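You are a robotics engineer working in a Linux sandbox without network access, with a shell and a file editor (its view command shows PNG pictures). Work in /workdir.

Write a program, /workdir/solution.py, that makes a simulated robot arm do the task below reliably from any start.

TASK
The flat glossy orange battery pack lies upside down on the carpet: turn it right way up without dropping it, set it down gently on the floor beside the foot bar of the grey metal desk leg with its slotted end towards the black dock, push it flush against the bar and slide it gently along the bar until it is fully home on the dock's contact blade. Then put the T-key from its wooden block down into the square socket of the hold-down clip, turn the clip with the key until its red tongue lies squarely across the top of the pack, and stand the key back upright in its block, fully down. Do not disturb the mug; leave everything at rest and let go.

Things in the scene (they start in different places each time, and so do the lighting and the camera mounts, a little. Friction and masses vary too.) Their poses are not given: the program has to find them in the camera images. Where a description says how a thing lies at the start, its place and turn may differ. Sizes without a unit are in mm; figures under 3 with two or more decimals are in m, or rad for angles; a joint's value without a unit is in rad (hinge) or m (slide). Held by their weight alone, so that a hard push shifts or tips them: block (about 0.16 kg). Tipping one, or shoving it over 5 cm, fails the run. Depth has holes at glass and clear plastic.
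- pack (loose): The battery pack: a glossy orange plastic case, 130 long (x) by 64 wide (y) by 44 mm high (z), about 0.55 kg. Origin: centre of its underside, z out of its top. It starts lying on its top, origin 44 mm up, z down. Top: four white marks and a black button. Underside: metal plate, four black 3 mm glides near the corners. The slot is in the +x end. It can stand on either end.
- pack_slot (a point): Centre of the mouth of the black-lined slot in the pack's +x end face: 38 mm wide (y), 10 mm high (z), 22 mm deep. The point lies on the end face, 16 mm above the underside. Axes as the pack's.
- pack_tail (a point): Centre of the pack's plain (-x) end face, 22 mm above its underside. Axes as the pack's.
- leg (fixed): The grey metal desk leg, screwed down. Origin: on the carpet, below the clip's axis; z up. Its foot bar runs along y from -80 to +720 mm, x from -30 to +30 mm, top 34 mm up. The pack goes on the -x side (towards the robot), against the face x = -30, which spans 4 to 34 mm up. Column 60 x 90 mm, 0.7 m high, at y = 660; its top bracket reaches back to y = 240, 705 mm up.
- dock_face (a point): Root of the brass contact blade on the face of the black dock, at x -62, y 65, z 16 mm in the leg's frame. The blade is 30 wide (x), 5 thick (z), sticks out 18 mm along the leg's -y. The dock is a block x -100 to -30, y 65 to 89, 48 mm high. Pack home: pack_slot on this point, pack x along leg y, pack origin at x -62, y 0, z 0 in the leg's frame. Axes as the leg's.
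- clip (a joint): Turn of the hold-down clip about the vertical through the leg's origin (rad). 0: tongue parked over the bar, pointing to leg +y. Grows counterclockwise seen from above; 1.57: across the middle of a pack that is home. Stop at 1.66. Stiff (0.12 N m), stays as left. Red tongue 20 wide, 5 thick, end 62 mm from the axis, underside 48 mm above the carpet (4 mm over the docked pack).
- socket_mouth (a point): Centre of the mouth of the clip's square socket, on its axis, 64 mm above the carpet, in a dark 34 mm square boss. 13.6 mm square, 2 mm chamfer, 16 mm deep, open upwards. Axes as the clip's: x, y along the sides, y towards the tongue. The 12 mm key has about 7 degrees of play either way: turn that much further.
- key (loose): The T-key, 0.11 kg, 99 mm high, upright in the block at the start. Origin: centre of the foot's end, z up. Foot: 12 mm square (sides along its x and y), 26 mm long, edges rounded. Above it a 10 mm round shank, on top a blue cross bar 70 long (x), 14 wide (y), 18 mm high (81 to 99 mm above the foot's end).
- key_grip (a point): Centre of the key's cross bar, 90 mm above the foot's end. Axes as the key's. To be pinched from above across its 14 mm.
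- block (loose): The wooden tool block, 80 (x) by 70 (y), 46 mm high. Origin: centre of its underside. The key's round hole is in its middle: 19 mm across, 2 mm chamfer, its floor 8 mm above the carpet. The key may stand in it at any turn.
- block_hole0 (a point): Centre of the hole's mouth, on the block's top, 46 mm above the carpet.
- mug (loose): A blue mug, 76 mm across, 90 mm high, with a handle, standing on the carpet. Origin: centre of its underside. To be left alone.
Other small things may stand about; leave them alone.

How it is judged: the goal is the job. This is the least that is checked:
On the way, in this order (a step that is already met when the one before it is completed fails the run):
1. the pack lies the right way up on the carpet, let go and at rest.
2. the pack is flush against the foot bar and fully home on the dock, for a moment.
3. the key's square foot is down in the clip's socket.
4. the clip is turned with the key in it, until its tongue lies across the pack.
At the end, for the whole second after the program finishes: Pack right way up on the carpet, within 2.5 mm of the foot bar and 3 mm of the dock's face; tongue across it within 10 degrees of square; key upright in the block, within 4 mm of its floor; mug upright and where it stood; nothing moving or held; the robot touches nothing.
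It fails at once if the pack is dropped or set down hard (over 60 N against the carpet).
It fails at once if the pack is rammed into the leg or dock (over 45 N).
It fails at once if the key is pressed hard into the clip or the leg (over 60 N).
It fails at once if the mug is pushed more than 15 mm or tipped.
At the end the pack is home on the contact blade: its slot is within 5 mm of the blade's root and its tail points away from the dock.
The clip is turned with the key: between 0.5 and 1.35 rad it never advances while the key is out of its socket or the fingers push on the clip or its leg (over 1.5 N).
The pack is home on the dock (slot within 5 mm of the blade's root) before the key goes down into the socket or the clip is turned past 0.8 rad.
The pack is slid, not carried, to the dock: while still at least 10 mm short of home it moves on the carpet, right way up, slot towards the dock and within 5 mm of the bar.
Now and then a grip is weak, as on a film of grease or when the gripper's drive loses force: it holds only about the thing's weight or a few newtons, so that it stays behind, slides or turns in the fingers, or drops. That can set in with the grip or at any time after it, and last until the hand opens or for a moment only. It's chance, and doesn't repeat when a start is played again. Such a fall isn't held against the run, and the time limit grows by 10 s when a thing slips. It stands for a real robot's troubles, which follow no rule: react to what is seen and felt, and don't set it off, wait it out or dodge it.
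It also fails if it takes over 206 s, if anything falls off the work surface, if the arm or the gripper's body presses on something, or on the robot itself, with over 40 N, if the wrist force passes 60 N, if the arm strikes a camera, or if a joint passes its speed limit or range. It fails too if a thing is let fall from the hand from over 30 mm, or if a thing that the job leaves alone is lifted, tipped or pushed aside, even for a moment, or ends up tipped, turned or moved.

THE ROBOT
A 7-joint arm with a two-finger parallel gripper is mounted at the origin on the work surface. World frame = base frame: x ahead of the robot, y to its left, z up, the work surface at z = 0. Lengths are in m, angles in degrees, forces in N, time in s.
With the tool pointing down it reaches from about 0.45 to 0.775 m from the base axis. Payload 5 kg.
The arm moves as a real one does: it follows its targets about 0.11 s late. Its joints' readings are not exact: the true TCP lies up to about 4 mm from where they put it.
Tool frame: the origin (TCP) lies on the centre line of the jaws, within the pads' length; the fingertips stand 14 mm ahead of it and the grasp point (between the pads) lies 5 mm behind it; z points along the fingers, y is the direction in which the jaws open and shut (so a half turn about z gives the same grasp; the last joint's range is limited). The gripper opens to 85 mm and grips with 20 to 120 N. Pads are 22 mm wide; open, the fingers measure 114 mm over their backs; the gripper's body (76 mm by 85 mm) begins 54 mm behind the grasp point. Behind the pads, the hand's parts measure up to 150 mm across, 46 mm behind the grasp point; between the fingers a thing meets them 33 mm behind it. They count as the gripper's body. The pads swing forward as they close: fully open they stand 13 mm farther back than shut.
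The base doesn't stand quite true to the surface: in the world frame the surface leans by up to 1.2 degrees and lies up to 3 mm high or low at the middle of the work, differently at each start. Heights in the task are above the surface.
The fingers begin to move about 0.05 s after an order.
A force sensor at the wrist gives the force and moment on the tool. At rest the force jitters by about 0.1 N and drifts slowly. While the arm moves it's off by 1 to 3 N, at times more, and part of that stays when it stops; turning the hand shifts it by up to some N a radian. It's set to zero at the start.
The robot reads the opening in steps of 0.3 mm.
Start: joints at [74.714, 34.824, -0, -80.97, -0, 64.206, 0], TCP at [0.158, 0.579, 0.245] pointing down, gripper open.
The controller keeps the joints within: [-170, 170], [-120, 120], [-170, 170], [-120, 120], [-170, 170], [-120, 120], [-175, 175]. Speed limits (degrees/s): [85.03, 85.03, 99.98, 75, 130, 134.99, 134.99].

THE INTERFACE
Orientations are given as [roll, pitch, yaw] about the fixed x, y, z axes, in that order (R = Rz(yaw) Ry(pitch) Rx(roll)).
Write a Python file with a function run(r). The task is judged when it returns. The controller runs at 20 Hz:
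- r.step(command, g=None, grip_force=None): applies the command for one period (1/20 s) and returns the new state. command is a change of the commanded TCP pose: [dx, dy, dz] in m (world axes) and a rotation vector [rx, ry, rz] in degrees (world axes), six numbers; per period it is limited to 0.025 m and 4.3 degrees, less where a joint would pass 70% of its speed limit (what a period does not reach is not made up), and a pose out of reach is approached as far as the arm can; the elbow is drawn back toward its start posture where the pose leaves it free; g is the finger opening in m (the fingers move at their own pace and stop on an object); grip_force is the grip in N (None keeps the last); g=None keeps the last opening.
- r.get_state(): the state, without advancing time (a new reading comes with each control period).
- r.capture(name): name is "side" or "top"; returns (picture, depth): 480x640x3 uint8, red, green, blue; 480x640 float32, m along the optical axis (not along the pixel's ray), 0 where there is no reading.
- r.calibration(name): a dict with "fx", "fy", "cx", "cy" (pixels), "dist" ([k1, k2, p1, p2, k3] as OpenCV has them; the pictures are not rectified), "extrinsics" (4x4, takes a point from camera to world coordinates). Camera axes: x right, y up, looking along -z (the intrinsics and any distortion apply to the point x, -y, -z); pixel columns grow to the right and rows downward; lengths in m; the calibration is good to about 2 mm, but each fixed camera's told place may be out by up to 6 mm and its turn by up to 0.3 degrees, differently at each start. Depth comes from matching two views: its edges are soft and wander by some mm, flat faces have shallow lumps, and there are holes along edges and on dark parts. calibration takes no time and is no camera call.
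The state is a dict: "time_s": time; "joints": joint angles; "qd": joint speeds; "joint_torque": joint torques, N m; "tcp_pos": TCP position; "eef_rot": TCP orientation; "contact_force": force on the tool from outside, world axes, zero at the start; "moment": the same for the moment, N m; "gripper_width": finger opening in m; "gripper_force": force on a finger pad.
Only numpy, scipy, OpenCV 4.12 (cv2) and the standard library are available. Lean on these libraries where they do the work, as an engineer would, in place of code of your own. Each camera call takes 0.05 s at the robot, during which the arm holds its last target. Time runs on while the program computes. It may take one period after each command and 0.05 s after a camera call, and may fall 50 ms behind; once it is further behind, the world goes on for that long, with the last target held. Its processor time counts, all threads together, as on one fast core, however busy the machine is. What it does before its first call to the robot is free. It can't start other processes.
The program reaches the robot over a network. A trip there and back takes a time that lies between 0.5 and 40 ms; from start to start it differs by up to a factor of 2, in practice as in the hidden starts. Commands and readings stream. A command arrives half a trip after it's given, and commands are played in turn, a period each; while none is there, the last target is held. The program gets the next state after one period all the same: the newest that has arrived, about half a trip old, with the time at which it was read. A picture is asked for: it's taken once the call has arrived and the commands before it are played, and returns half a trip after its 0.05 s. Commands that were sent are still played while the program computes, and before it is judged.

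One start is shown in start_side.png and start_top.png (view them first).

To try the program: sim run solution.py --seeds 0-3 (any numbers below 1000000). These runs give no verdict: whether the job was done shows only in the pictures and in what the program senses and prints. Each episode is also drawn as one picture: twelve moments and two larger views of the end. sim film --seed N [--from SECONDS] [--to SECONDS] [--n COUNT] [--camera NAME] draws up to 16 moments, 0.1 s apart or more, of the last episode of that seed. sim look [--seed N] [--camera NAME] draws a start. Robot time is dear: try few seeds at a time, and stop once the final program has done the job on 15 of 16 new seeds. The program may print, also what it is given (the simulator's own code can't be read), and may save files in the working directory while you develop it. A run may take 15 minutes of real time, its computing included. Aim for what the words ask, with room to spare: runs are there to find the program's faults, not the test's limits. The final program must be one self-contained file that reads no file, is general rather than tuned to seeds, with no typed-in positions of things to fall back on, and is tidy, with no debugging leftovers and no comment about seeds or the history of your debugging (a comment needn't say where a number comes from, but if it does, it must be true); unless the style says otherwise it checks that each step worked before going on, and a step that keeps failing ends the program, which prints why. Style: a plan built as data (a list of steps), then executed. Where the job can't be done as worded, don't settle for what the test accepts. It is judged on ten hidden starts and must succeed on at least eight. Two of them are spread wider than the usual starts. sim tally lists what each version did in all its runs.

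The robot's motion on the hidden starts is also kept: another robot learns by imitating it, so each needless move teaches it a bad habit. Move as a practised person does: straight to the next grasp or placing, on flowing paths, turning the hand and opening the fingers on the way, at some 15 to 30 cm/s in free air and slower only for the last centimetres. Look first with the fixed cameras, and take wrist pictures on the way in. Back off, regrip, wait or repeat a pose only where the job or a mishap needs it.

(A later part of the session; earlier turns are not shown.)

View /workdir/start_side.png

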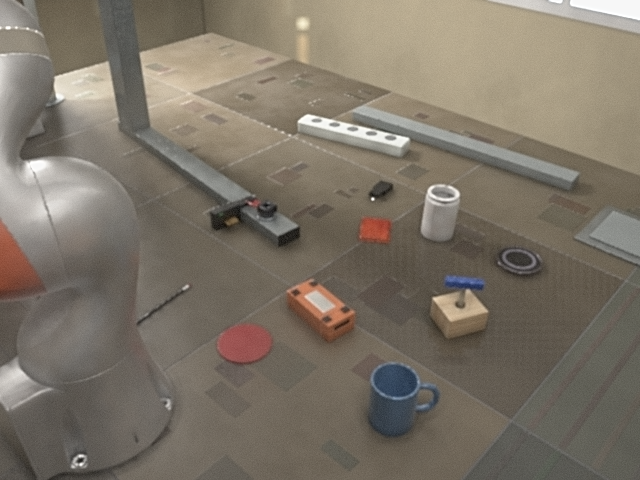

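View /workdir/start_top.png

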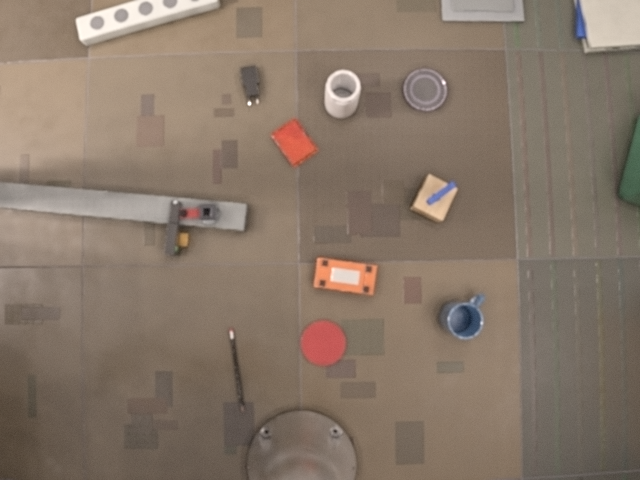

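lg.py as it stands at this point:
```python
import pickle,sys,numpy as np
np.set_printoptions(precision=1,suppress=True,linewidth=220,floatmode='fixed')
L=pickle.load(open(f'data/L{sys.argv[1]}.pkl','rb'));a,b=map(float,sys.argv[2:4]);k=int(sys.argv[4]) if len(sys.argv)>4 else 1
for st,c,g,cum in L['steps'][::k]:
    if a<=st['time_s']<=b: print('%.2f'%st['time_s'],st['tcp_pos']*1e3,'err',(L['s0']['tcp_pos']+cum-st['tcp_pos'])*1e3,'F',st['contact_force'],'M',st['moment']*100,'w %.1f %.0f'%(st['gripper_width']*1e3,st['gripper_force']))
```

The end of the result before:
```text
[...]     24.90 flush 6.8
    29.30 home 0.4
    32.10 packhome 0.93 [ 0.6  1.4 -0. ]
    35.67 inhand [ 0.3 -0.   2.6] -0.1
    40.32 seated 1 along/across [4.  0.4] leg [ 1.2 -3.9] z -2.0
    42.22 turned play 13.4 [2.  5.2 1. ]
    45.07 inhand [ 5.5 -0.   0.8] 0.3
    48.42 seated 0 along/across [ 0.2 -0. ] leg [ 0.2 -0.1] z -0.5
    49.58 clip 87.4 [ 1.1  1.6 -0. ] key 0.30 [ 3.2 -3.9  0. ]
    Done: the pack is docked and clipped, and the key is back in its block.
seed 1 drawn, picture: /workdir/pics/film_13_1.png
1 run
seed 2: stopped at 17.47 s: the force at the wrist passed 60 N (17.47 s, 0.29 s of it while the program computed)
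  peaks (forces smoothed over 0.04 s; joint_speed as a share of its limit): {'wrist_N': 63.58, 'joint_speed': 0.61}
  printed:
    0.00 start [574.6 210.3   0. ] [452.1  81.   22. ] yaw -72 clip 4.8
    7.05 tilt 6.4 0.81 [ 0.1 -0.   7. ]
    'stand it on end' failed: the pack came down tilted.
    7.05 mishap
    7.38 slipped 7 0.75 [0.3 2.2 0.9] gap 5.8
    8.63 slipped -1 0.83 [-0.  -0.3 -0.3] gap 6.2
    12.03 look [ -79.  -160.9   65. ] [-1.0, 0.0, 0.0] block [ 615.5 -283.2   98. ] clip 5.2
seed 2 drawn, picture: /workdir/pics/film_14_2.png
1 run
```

```bash
cd /workdir; cat > sl.py <<'E'
import pickle,sys,numpy as np
np.set_printoptions(precision=2,suppress=True)
L=pickle.load(open(f'data/L{sys.argv[1]}.pkl','rb'));a,b=map(float,sys.argv[2:4])
for t,m,e,al,g in L['slip'][::int(sys.argv[4])]:
  if a<t<b: print('%.2f'%t,m,e,'res %.2f allowed %.2f gap %.0f'%(np.linalg.norm(m-e),al,g*1e3))
E
python3 lg.py 1 3.9 5.3; python3 sl.py 1 4 5 1; python3 lg.py 2 3.8 4.6; python3 sl.py 2 4 7 2; ls -t data | head -3; python3 lg.py 2 14 18 2
```

View /workdir/pics/film_14_2.png

```text
3.90 [589.2  81.0  23.4] err [ 0.1 -0.1 -0.1] F [0.2 1.5 0.1] M [65.2  3.0 -1.5] w 85.0 0
3.95 [589.2  80.9  23.3] err [ 0.0  0.0 -0.0] F [0.3 1.4 0.1] M [64.7  2.9 -0.5] w 81.5 0
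4.00 [589.2  80.9  23.2] err [ 0.0 -0.0  0.0] F [0.4 1.6 0.3] M [65.8  2.7 -0.6] w 74.9 0
4.05 [589.2  80.8  23.2] err [0.0 0.0 0.1] F [-0.1  1.7  0.7] M [65.1 -2.9  2.4] w 68.3 0
4.10 [589.3  80.9  23.4] err [-0.1  0.0 -0.2] F [-0.6  2.6  5.2] M [ 46.4   3.4 -16.0] w 63.7 21
4.15 [589.4  80.9  23.4] err [-0.1 -0.0 -0.2] F [0.1 2.2 5.0] M [ 21.5 -13.3  -6.0] w 63.7 21
4.20 [589.4  80.9  23.5] err [-0.1 -0.0 -0.1] F [-0.5  2.7  8.1] M [ -5.8 -12.5 -12.3] w 63.4 51
4.25 [589.4  80.8  23.6] err [-0.2  0.0  0.0] F [-0.8  2.5  7.9] M [ -3.8  -4.5 -19.4] w 63.1 68
4.30 [589.5  80.9  23.7] err [-0.2 -0.0  0.1] F [-0.5  1.7  4.3] M [17.0 -3.5  1.0] w 62.9 87
4.35 [589.4  80.9  23.7] err [-0.2 -0.1  0.4] F [ 2.5  1.1 -2.1] M [ 93.4 -27.3  24.3] w 63.1 68
4.40 [589.3  80.9  23.7] err [-0.1 -0.0  1.3] F [ 1.1  1.4 -2.2] M [ 91.3 -16.9  14.7] w 63.7 29
4.45 [589.3  80.9  24.1] err [-0.2  0.0  3.1] F [ 1.1  1.2 -2.1] M [ 87.2 -18.5  13.4] w 63.7 25
4.50 [589.2  80.9  25.0] err [-0.7  0.2  5.9] F [ 1.4  1.5 -2.3] M [ 85.1 -19.6  12.6] w 63.7 24
4.55 [588.8  81.0  26.8] err [-1.5  0.2  9.3] F [ 2.3  1.6 -2.6] M [ 86.6 -21.7  12.6] w 63.7 23
4.60 [588.2  81.2  30.2] err [-2.7  0.2 12.2] F [ 2.4  1.6 -2.5] M [ 84.6 -24.6  16.0] w 63.7 21
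4.65 [587.2  81.5  34.7] err [-4.1  0.2 14.2] F [ 2.9  1.5 -2.3] M [ 80.6 -25.3  18.5] w 63.7 17
4.70 [585.5  81.9  40.3] err [-5.2  0.2 15.2] F [ 2.8  1.2 -2.6] M [ 71.5 -23.1  17.6] w 63.7 13
4.75 [583.3  82.1  46.5] err [-5.9  0.1 14.9] F [ 2.2  2.1 -1.0] M [ 65.2 -19.4  14.1] w 63.1 19
4.80 [580.7  82.2  52.8] err [-5.9 -0.0 13.8] F [3.4 4.1 1.6] M [ 60.5  49.6 -20.8] w 59.7 4
4.85 [578.1  82.1  58.9] err [-0.2  0.1  0.3] F [-1.2  1.5  1.6] M [43.2 12.7 -5.5] w 52.2 0
4.90 [577.1  81.5  62.2] err [ 0.7  0.7 -2.9] F [-0.5 -2.5  6.7] M [13.4  4.7 -2.6] w 44.5 0
4.95 [577.8  81.3  61.2] err [ 0.1  0.9 -2.0] F [ 0.7 -1.1  0.3] M [28.9 -3.5  0.5] w 36.7 0
5.00 [577.9  81.5  60.1] err [-0.0  0.7 -0.8] F [ 0.3  0.1 -0.0] M [34.5  0.5 -0.9] w 28.7 0
5.05 [578.2  81.8  59.7] err [-0.3  0.4 -0.4] F [4.4 2.0 8.9] M [  6.2 -96.8  24.1] w 20.7 5
5.10 [578.5  82.1  59.7] err [-0.6  0.1 -0.4] F [ 4.9  2.4 10.7] M [   1.3 -101.0   25.9] w 12.6 5
5.15 [578.2  82.1  59.7] err [-0.4  0.1 -0.4] F [-5.2  1.0 13.6] M [-32.6  80.9 -25.8] w 13.5 6
5.20 [577.9  82.1  59.6] err [-0.0  0.1 -0.3] F [-4.1  0.6 11.8] M [-34.9  64.1 -22.8] w 21.0 6
5.25 [577.9  82.1  59.5] err [ 0.0  0.1 -0.2] F [-2.5  0.2  6.2] M [-13.4  44.3 -17.1] w 28.4 3
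5.30 [577.9  82.0  59.3] err [ 0.0  0.1 -0.1] F [0.2 0.8 0.6] M [31.7  3.9 -2.2] w 35.6 0
4.35 [ 0.28 -0.3   0.26] [ 0.76  0.06 -0.  ] res 0.66 allowed 0.30 gap 0
4.40 [ 0.26 -0.19  0.16] [ 0.76  0.06 -0.  ] res 0.59 allowed 0.30 gap 0
4.45 [ 0.22 -0.21  0.14] [ 0.76  0.06 -0.  ] res 0.63 allowed 0.30 gap 1
4.50 [ 0.2  -0.22  0.14] [ 0.76  0.06 -0.  ] res 0.64 allowed 0.30 gap 2
4.55 [ 0.22 -0.24  0.14] [ 0.76  0.06 -0.  ] res 0.63 allowed 0.30 gap 3
4.60 [ 0.21 -0.27  0.17] [ 0.75  0.06 -0.  ] res 0.66 allowed 0.30 gap 5
4.65 [ 0.19 -0.27  0.2 ] [ 0.73  0.06 -0.  ] res 0.67 allowed 0.29 gap 7
4.70 [ 0.13 -0.25  0.19] [ 0.7   0.06 -0.  ] res 0.68 allowed 0.29 gap 9
4.75 [ 0.11 -0.2   0.15] [ 0.67  0.05 -0.  ] res 0.63 allowed 0.28 gap 10
4.80 [ 0.12  0.49 -0.2 ] [ 0.62  0.05 -0.  ] res 0.70 allowed 0.27 gap 11
3.80 [438.8 120.5  25.9] err [-0.0  0.0  0.3] F [0.0 0.4 1.8] M [35.7 25.6  5.8] w 62.9 87
3.85 [438.7 120.5  26.0] err [-0.0  0.1  0.5] F [ 0.5 -0.3 -2.6] M [77.1 29.0  6.9] w 62.9 88
3.90 [438.7 120.6  26.1] err [ 0.0 -0.0  1.2] F [ 0.3 -0.0 -3.5] M [95.7 34.4  3.9] w 62.9 88
3.95 [438.7 120.6  26.4] err [ 0.1 -0.2  3.1] F [ 0.6  0.2 -4.1] M [109.3  35.5   6.6] w 62.9 88
4.00 [438.7 120.5  27.4] err [ 0.3 -0.5  5.9] F [ 0.6  0.8 -5.0] M [110.1  37.9   5.4] w 62.9 88
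4.05 [438.6 120.6  29.3] err [ 0.8 -1.1  9.2] F [ 1.0  0.3 -6.1] M [113.4  41.4   4.1] w 62.9 88
4.10 [438.8 120.3  32.6] err [ 1.3 -1.9 12.1] F [ 0.1  0.7 -5.9] M [111.8  41.7   3.4] w 62.9 88
4.15 [439.1 119.8  37.2] err [ 1.9 -2.8 14.1] F [-1.0  1.6 -5.5] M [109.6  41.0   4.0] w 62.9 88
4.20 [439.6 119.0  42.7] err [ 2.2 -3.3 13.7] F [-0.6  2.0 -4.9] M [105.8  40.4   4.0] w 62.9 88
4.25 [440.4 117.7  48.6] err [ 2.2 -3.2 12.0] F [ 0.5  0.7 -3.5] M [90.5 34.9  3.2] w 62.9 88
4.30 [441.2 116.3  54.0] err [ 2.0 -2.9 10.4] F [ 0.9  0.2 -3.5] M [79.3 31.2  3.4] w 62.9 88
4.35 [442.1 114.9  58.7] err [ 1.8 -2.7  9.1] F [-0.3 -0.1 -4.0] M [73.3 32.4  1.5] w 62.9 88
4.40 [442.7 113.7  62.7] err [ 1.8 -2.6  8.3] F [-0.6 -0.4 -4.1] M [67.2 30.7  2.0] w 62.9 88
4.45 [443.4 112.5  66.3] err [ 1.7 -2.5  7.6] F [ 0.2  0.5 -4.0] M [62.4 31.3  1.4] w 62.9 88
4.50 [444.0 111.4  69.5] err [ 1.6 -2.5  7.2] F [-0.8  0.8 -3.2] M [60.9 30.3  2.3] w 62.9 88
4.55 [444.6 110.3  72.6] err [ 1.6 -2.5  6.7] F [ 0.0  0.3 -4.5] M [54.0 29.5  1.4] w 62.9 88
4.60 [445.2 109.1  75.4] err [ 1.6 -2.4  6.4] F [ 0.3 -0.1 -3.8] M [47.2 28.8  0.7] w 62.9 88
4.05 [0.56 0.21 0.02] [ 0.72  0.24 -0.  ] res 0.17 allowed 0.30 gap 3
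4.15 [0.55 0.21 0.02] [ 0.7   0.23 -0.  ] res 0.15 allowed 0.30 gap 7
4.25 [0.43 0.17 0.02] [ 0.64  0.21 -0.  ] res 0.22 allowed 0.28 gap 10
4.35 [0.33 0.16 0.  ] [ 0.57  0.19 -0.  ] res 0.24 allowed 0.27 gap 12
4.45 [ 0.29  0.16 -0.  ] [ 0.51  0.18 -0.  ] res 0.22 allowed 0.26 gap 12
4.55 [ 0.27  0.15 -0.  ] [ 0.45  0.17 -0.  ] res 0.18 allowed 0.25 gap 12
4.65 [ 0.21  0.15 -0.01] [ 0.39  0.15 -0.  ] res 0.19 allowed 0.24 gap 12
4.75 [ 0.2   0.15 -0.01] [ 0.34  0.14 -0.  ] res 0.14 allowed 0.23 gap 12
4.85 [ 0.17  0.14 -0.01] [ 0.29  0.14 -0.  ] res 0.12 allowed 0.22 gap 12
4.95 [ 0.13  0.14 -0.01] [ 0.24  0.13 -0.  ] res 0.11 allowed 0.21 gap 12
5.05 [ 0.1   0.14 -0.  ] [ 0.19  0.12 -0.  ] res 0.09 allowed 0.20 gap 12
5.15 [ 0.04  0.13 -0.  ] [ 0.14  0.11 -0.  ] res 0.10 allowed 0.19 gap 12
5.25 [-0.04  0.12 -0.01] [ 0.09  0.11 -0.  ] res 0.13 allowed 0.18 gap 12
5.35 [-0.03  0.14 -0.  ] [ 0.04  0.1  -0.  ] res 0.08 allowed 0.18 gap 12
5.45 [-0.14  0.1  -0.01] [-0.01  0.1   0.  ] res 0.13 allowed 0.18 gap 12
5.55 [-0.13  0.12  0.  ] [-0.07  0.09  0.  ] res 0.07 allowed 0.18 gap 12
5.65 [-0.22  0.1  -0.01] [-0.12  0.09  0.  ] res 0.10 allowed 0.20 gap 12
5.75 [-0.29  0.11 -0.  ] [-0.18  0.08  0.  ] res 0.11 allowed 0.21 gap 12
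5.85 [-0.37  0.1   0.  ] [-0.25  0.08  0.  ] res 0.12 allowed 0.23 gap 12
5.95 [-0.45  0.09 -0.  ] [-0.32  0.07  0.  ] res 0.13 allowed 0.25 gap 12
6.05 [-0.55  0.1  -0.01] [-0.39  0.07  0.  ] res 0.15 allowed 0.28 gap 11
6.15 [-0.64  0.1  -0.01] [-0.48  0.07  0.  ] res 0.17 allowed 0.30 gap 11
6.25 [-0.76  0.1  -0.  ] [-0.58  0.07  0.  ] res 0.19 allowed 0.33 gap 11
L2.pkl
L1.pkl
L0.pkl
14.06 [482.8  94.0 159.9] err [-15.9  -5.3 -20.2] F [0.2 0.1 0.6] M [ 86.6 -14.2   1.2] w 85.0 0
14.16 [482.1  89.0 145.0] err [-15.9  -5.2 -18.3] F [1.0 0.2 0.8] M [ 88.7 -14.6   0.6] w 85.0 0
14.26 [481.2  84.1 132.0] err [-15.9  -5.1 -13.6] F [-0.1  0.6 -0.7] M [ 90.6 -15.0   0.1] w 85.0 0
14.36 [480.4  79.2 123.0] err [-15.8  -5.1  -9.1] F [ 0.3 -0.0 -0.8] M [ 89.9 -14.8   0.1] w 85.0 0
14.46 [479.6  74.4 117.8] err [-15.8  -5.0  -7.3] F [-0.1  0.5 -0.4] M [ 87.7 -14.4   0.3] w 85.0 0
14.56 [478.8  69.6 114.1] err [-15.8  -4.3  -6.6] F [-0.2  0.5 -0.4] M [ 87.0 -14.5   1.1] w 85.0 0
14.66 [478.1  65.5 111.0] err [-15.5  -2.5  -5.3] F [0.2 0.6 0.3] M [ 86.7 -14.7   0.2] w 85.0 0
14.76 [477.7  63.1 109.2] err [-15.2  -0.7  -3.9] F [ 0.0  0.0 -0.1] M [ 87.0 -13.9   1.1] w 85.0 0
14.86 [477.5  62.1 108.5] err [-15.0   0.2  -3.3] F [-0.0  0.2 -0.2] M [ 87.1 -14.6   0.8] w 85.0 0
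14.96 [477.4  62.0 108.5] err [-14.9   0.4  -3.2] F [-4.1  1.4  2.9] M [ 62.2  40.1 -54.5] w 74.9 1
15.06 [477.5  61.9 108.6] err [-14.9   0.4  -3.3] F [1.3 2.0 7.1] M [13.4 -9.9  4.5] w 63.4 24
15.16 [477.5  61.9 108.7] err [-15.0   0.4  -3.2] F [-1.1  3.6  9.0] M [-18.5  14.6 -15.3] w 62.9 53
15.26 [477.6  62.0 109.0] err [-15.0   0.4  -3.1] F [-0.9  4.2  8.5] M [  1.5  17.5 -18.8] w 62.0 86
15.36 [477.6  62.0 109.1] err [-15.0   0.3  -2.1] F [-0.2  2.4  1.6] M [ 95.2  -6.9 -11.2] w 62.0 86
15.46 [477.5  62.1 109.9] err [-15.0   0.7   1.5] F [ 0.0  0.5 -6.4] M [192.3 -32.5   1.2] w 62.0 87
15.56 [477.3  62.6 113.5] err [-15.1   1.9   3.7] F [-0.1  0.8 -6.6] M [188.6 -31.8   1.5] w 62.0 87
15.66 [477.1  64.2 118.7] err [-15.2   3.3   1.6] F [ 0.8  1.2 -5.8] M [172.8 -29.5   1.7] w 62.0 87
15.76 [476.8  66.9 122.1] err [-15.2   4.3  -1.7] F [ 0.4  1.7 -4.2] M [155.0 -26.3   1.3] w 62.0 87
15.86 [476.4  70.4 122.6] err [-15.1   4.8  -4.0] F [ 0.4  0.5 -4.2] M [133.5 -22.6   0.5] w 62.0 88
15.96 [476.0  74.2 121.1] err [-15.0   5.1  -6.0] F [ 1.4  0.2 -4.3] M [107.7 -18.7   0.4] w 62.0 88
16.06 [475.7  78.3 117.9] err [-14.8   5.1  -7.5] F [ 0.3  0.6 -4.7] M [ 82.7 -14.3   0.4] w 62.0 88
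16.16 [475.5  82.4 113.5] err [-14.6   4.7  -8.1] F [-0.8 -0.2 -5.6] M [ 55.8 -10.2  -0.1] w 62.0 88
16.26 [475.4  86.2 108.6] err [-14.5   4.5  -8.4] F [-0.1 -0.1 -5.5] M [31.3 -6.4 -0.3] w 62.0 88
16.36 [475.4  89.7 103.5] err [-14.5   4.3  -8.6] F [ 0.6 -0.3 -4.6] M [10.2 -3.3 -0.2] w 62.0 88
16.46 [475.4  93.2  98.2] err [-14.5   4.1  -8.7] F [-0.2 -0.6 -5.9] M [-8.4 -0.6 -0.1] w 62.0 88
16.56 [475.5  96.5  92.9] err [-14.5   4.1  -8.8] F [ 0.1 -1.1 -5.4] M [-26.9   1.4  -0.2] w 62.0 88
16.66 [475.6  99.7  87.6] err [-14.5   4.1  -8.9] F [ 0.2 -0.2 -5.9] M [-43.6   4.1   0.1] w 62.0 88
16.76 [475.6 103.0  82.1] err [-14.4   4.1  -9.0] F [-0.9 -0.7 -4.9] M [-59.2   6.2  -0.1] w 62.0 88
16.86 [475.8 106.2  76.6] err [-14.4   4.3  -9.2] F [ 0.0 -0.4 -5.1] M [-74.3   8.3  -0.5] w 62.0 88
16.96 [476.0 109.6  70.8] err [-14.4   4.6  -9.5] F [ 0.4  0.4 -5.5] M [-89.1  11.2   0.1] w 62.0 88
17.06 [476.1 113.3  64.6] err [-14.3   5.0 -10.0] F [ 0.6  0.6 -5.0] M [-102.6   12.2    0.1] w 62.0 88
17.16 [476.4 117.3  57.9] err [-14.3   5.5 -11.0] F [-1.4 -0.5 -3.6] M [-107.4   16.1    1.4] w 62.0 88
17.26 [476.6 121.7  50.4] err [-14.3   5.4 -10.7] F [ 0.3 -0.5 -1.5] M [-83.5  18.3   1.6] w 62.0 88
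17.36 [476.8 125.6  43.5] err [-14.5   3.0  -6.9] F [-0.3 -1.7  0.1] M [-48.9  23.7   5.7] w 62.0 88
```

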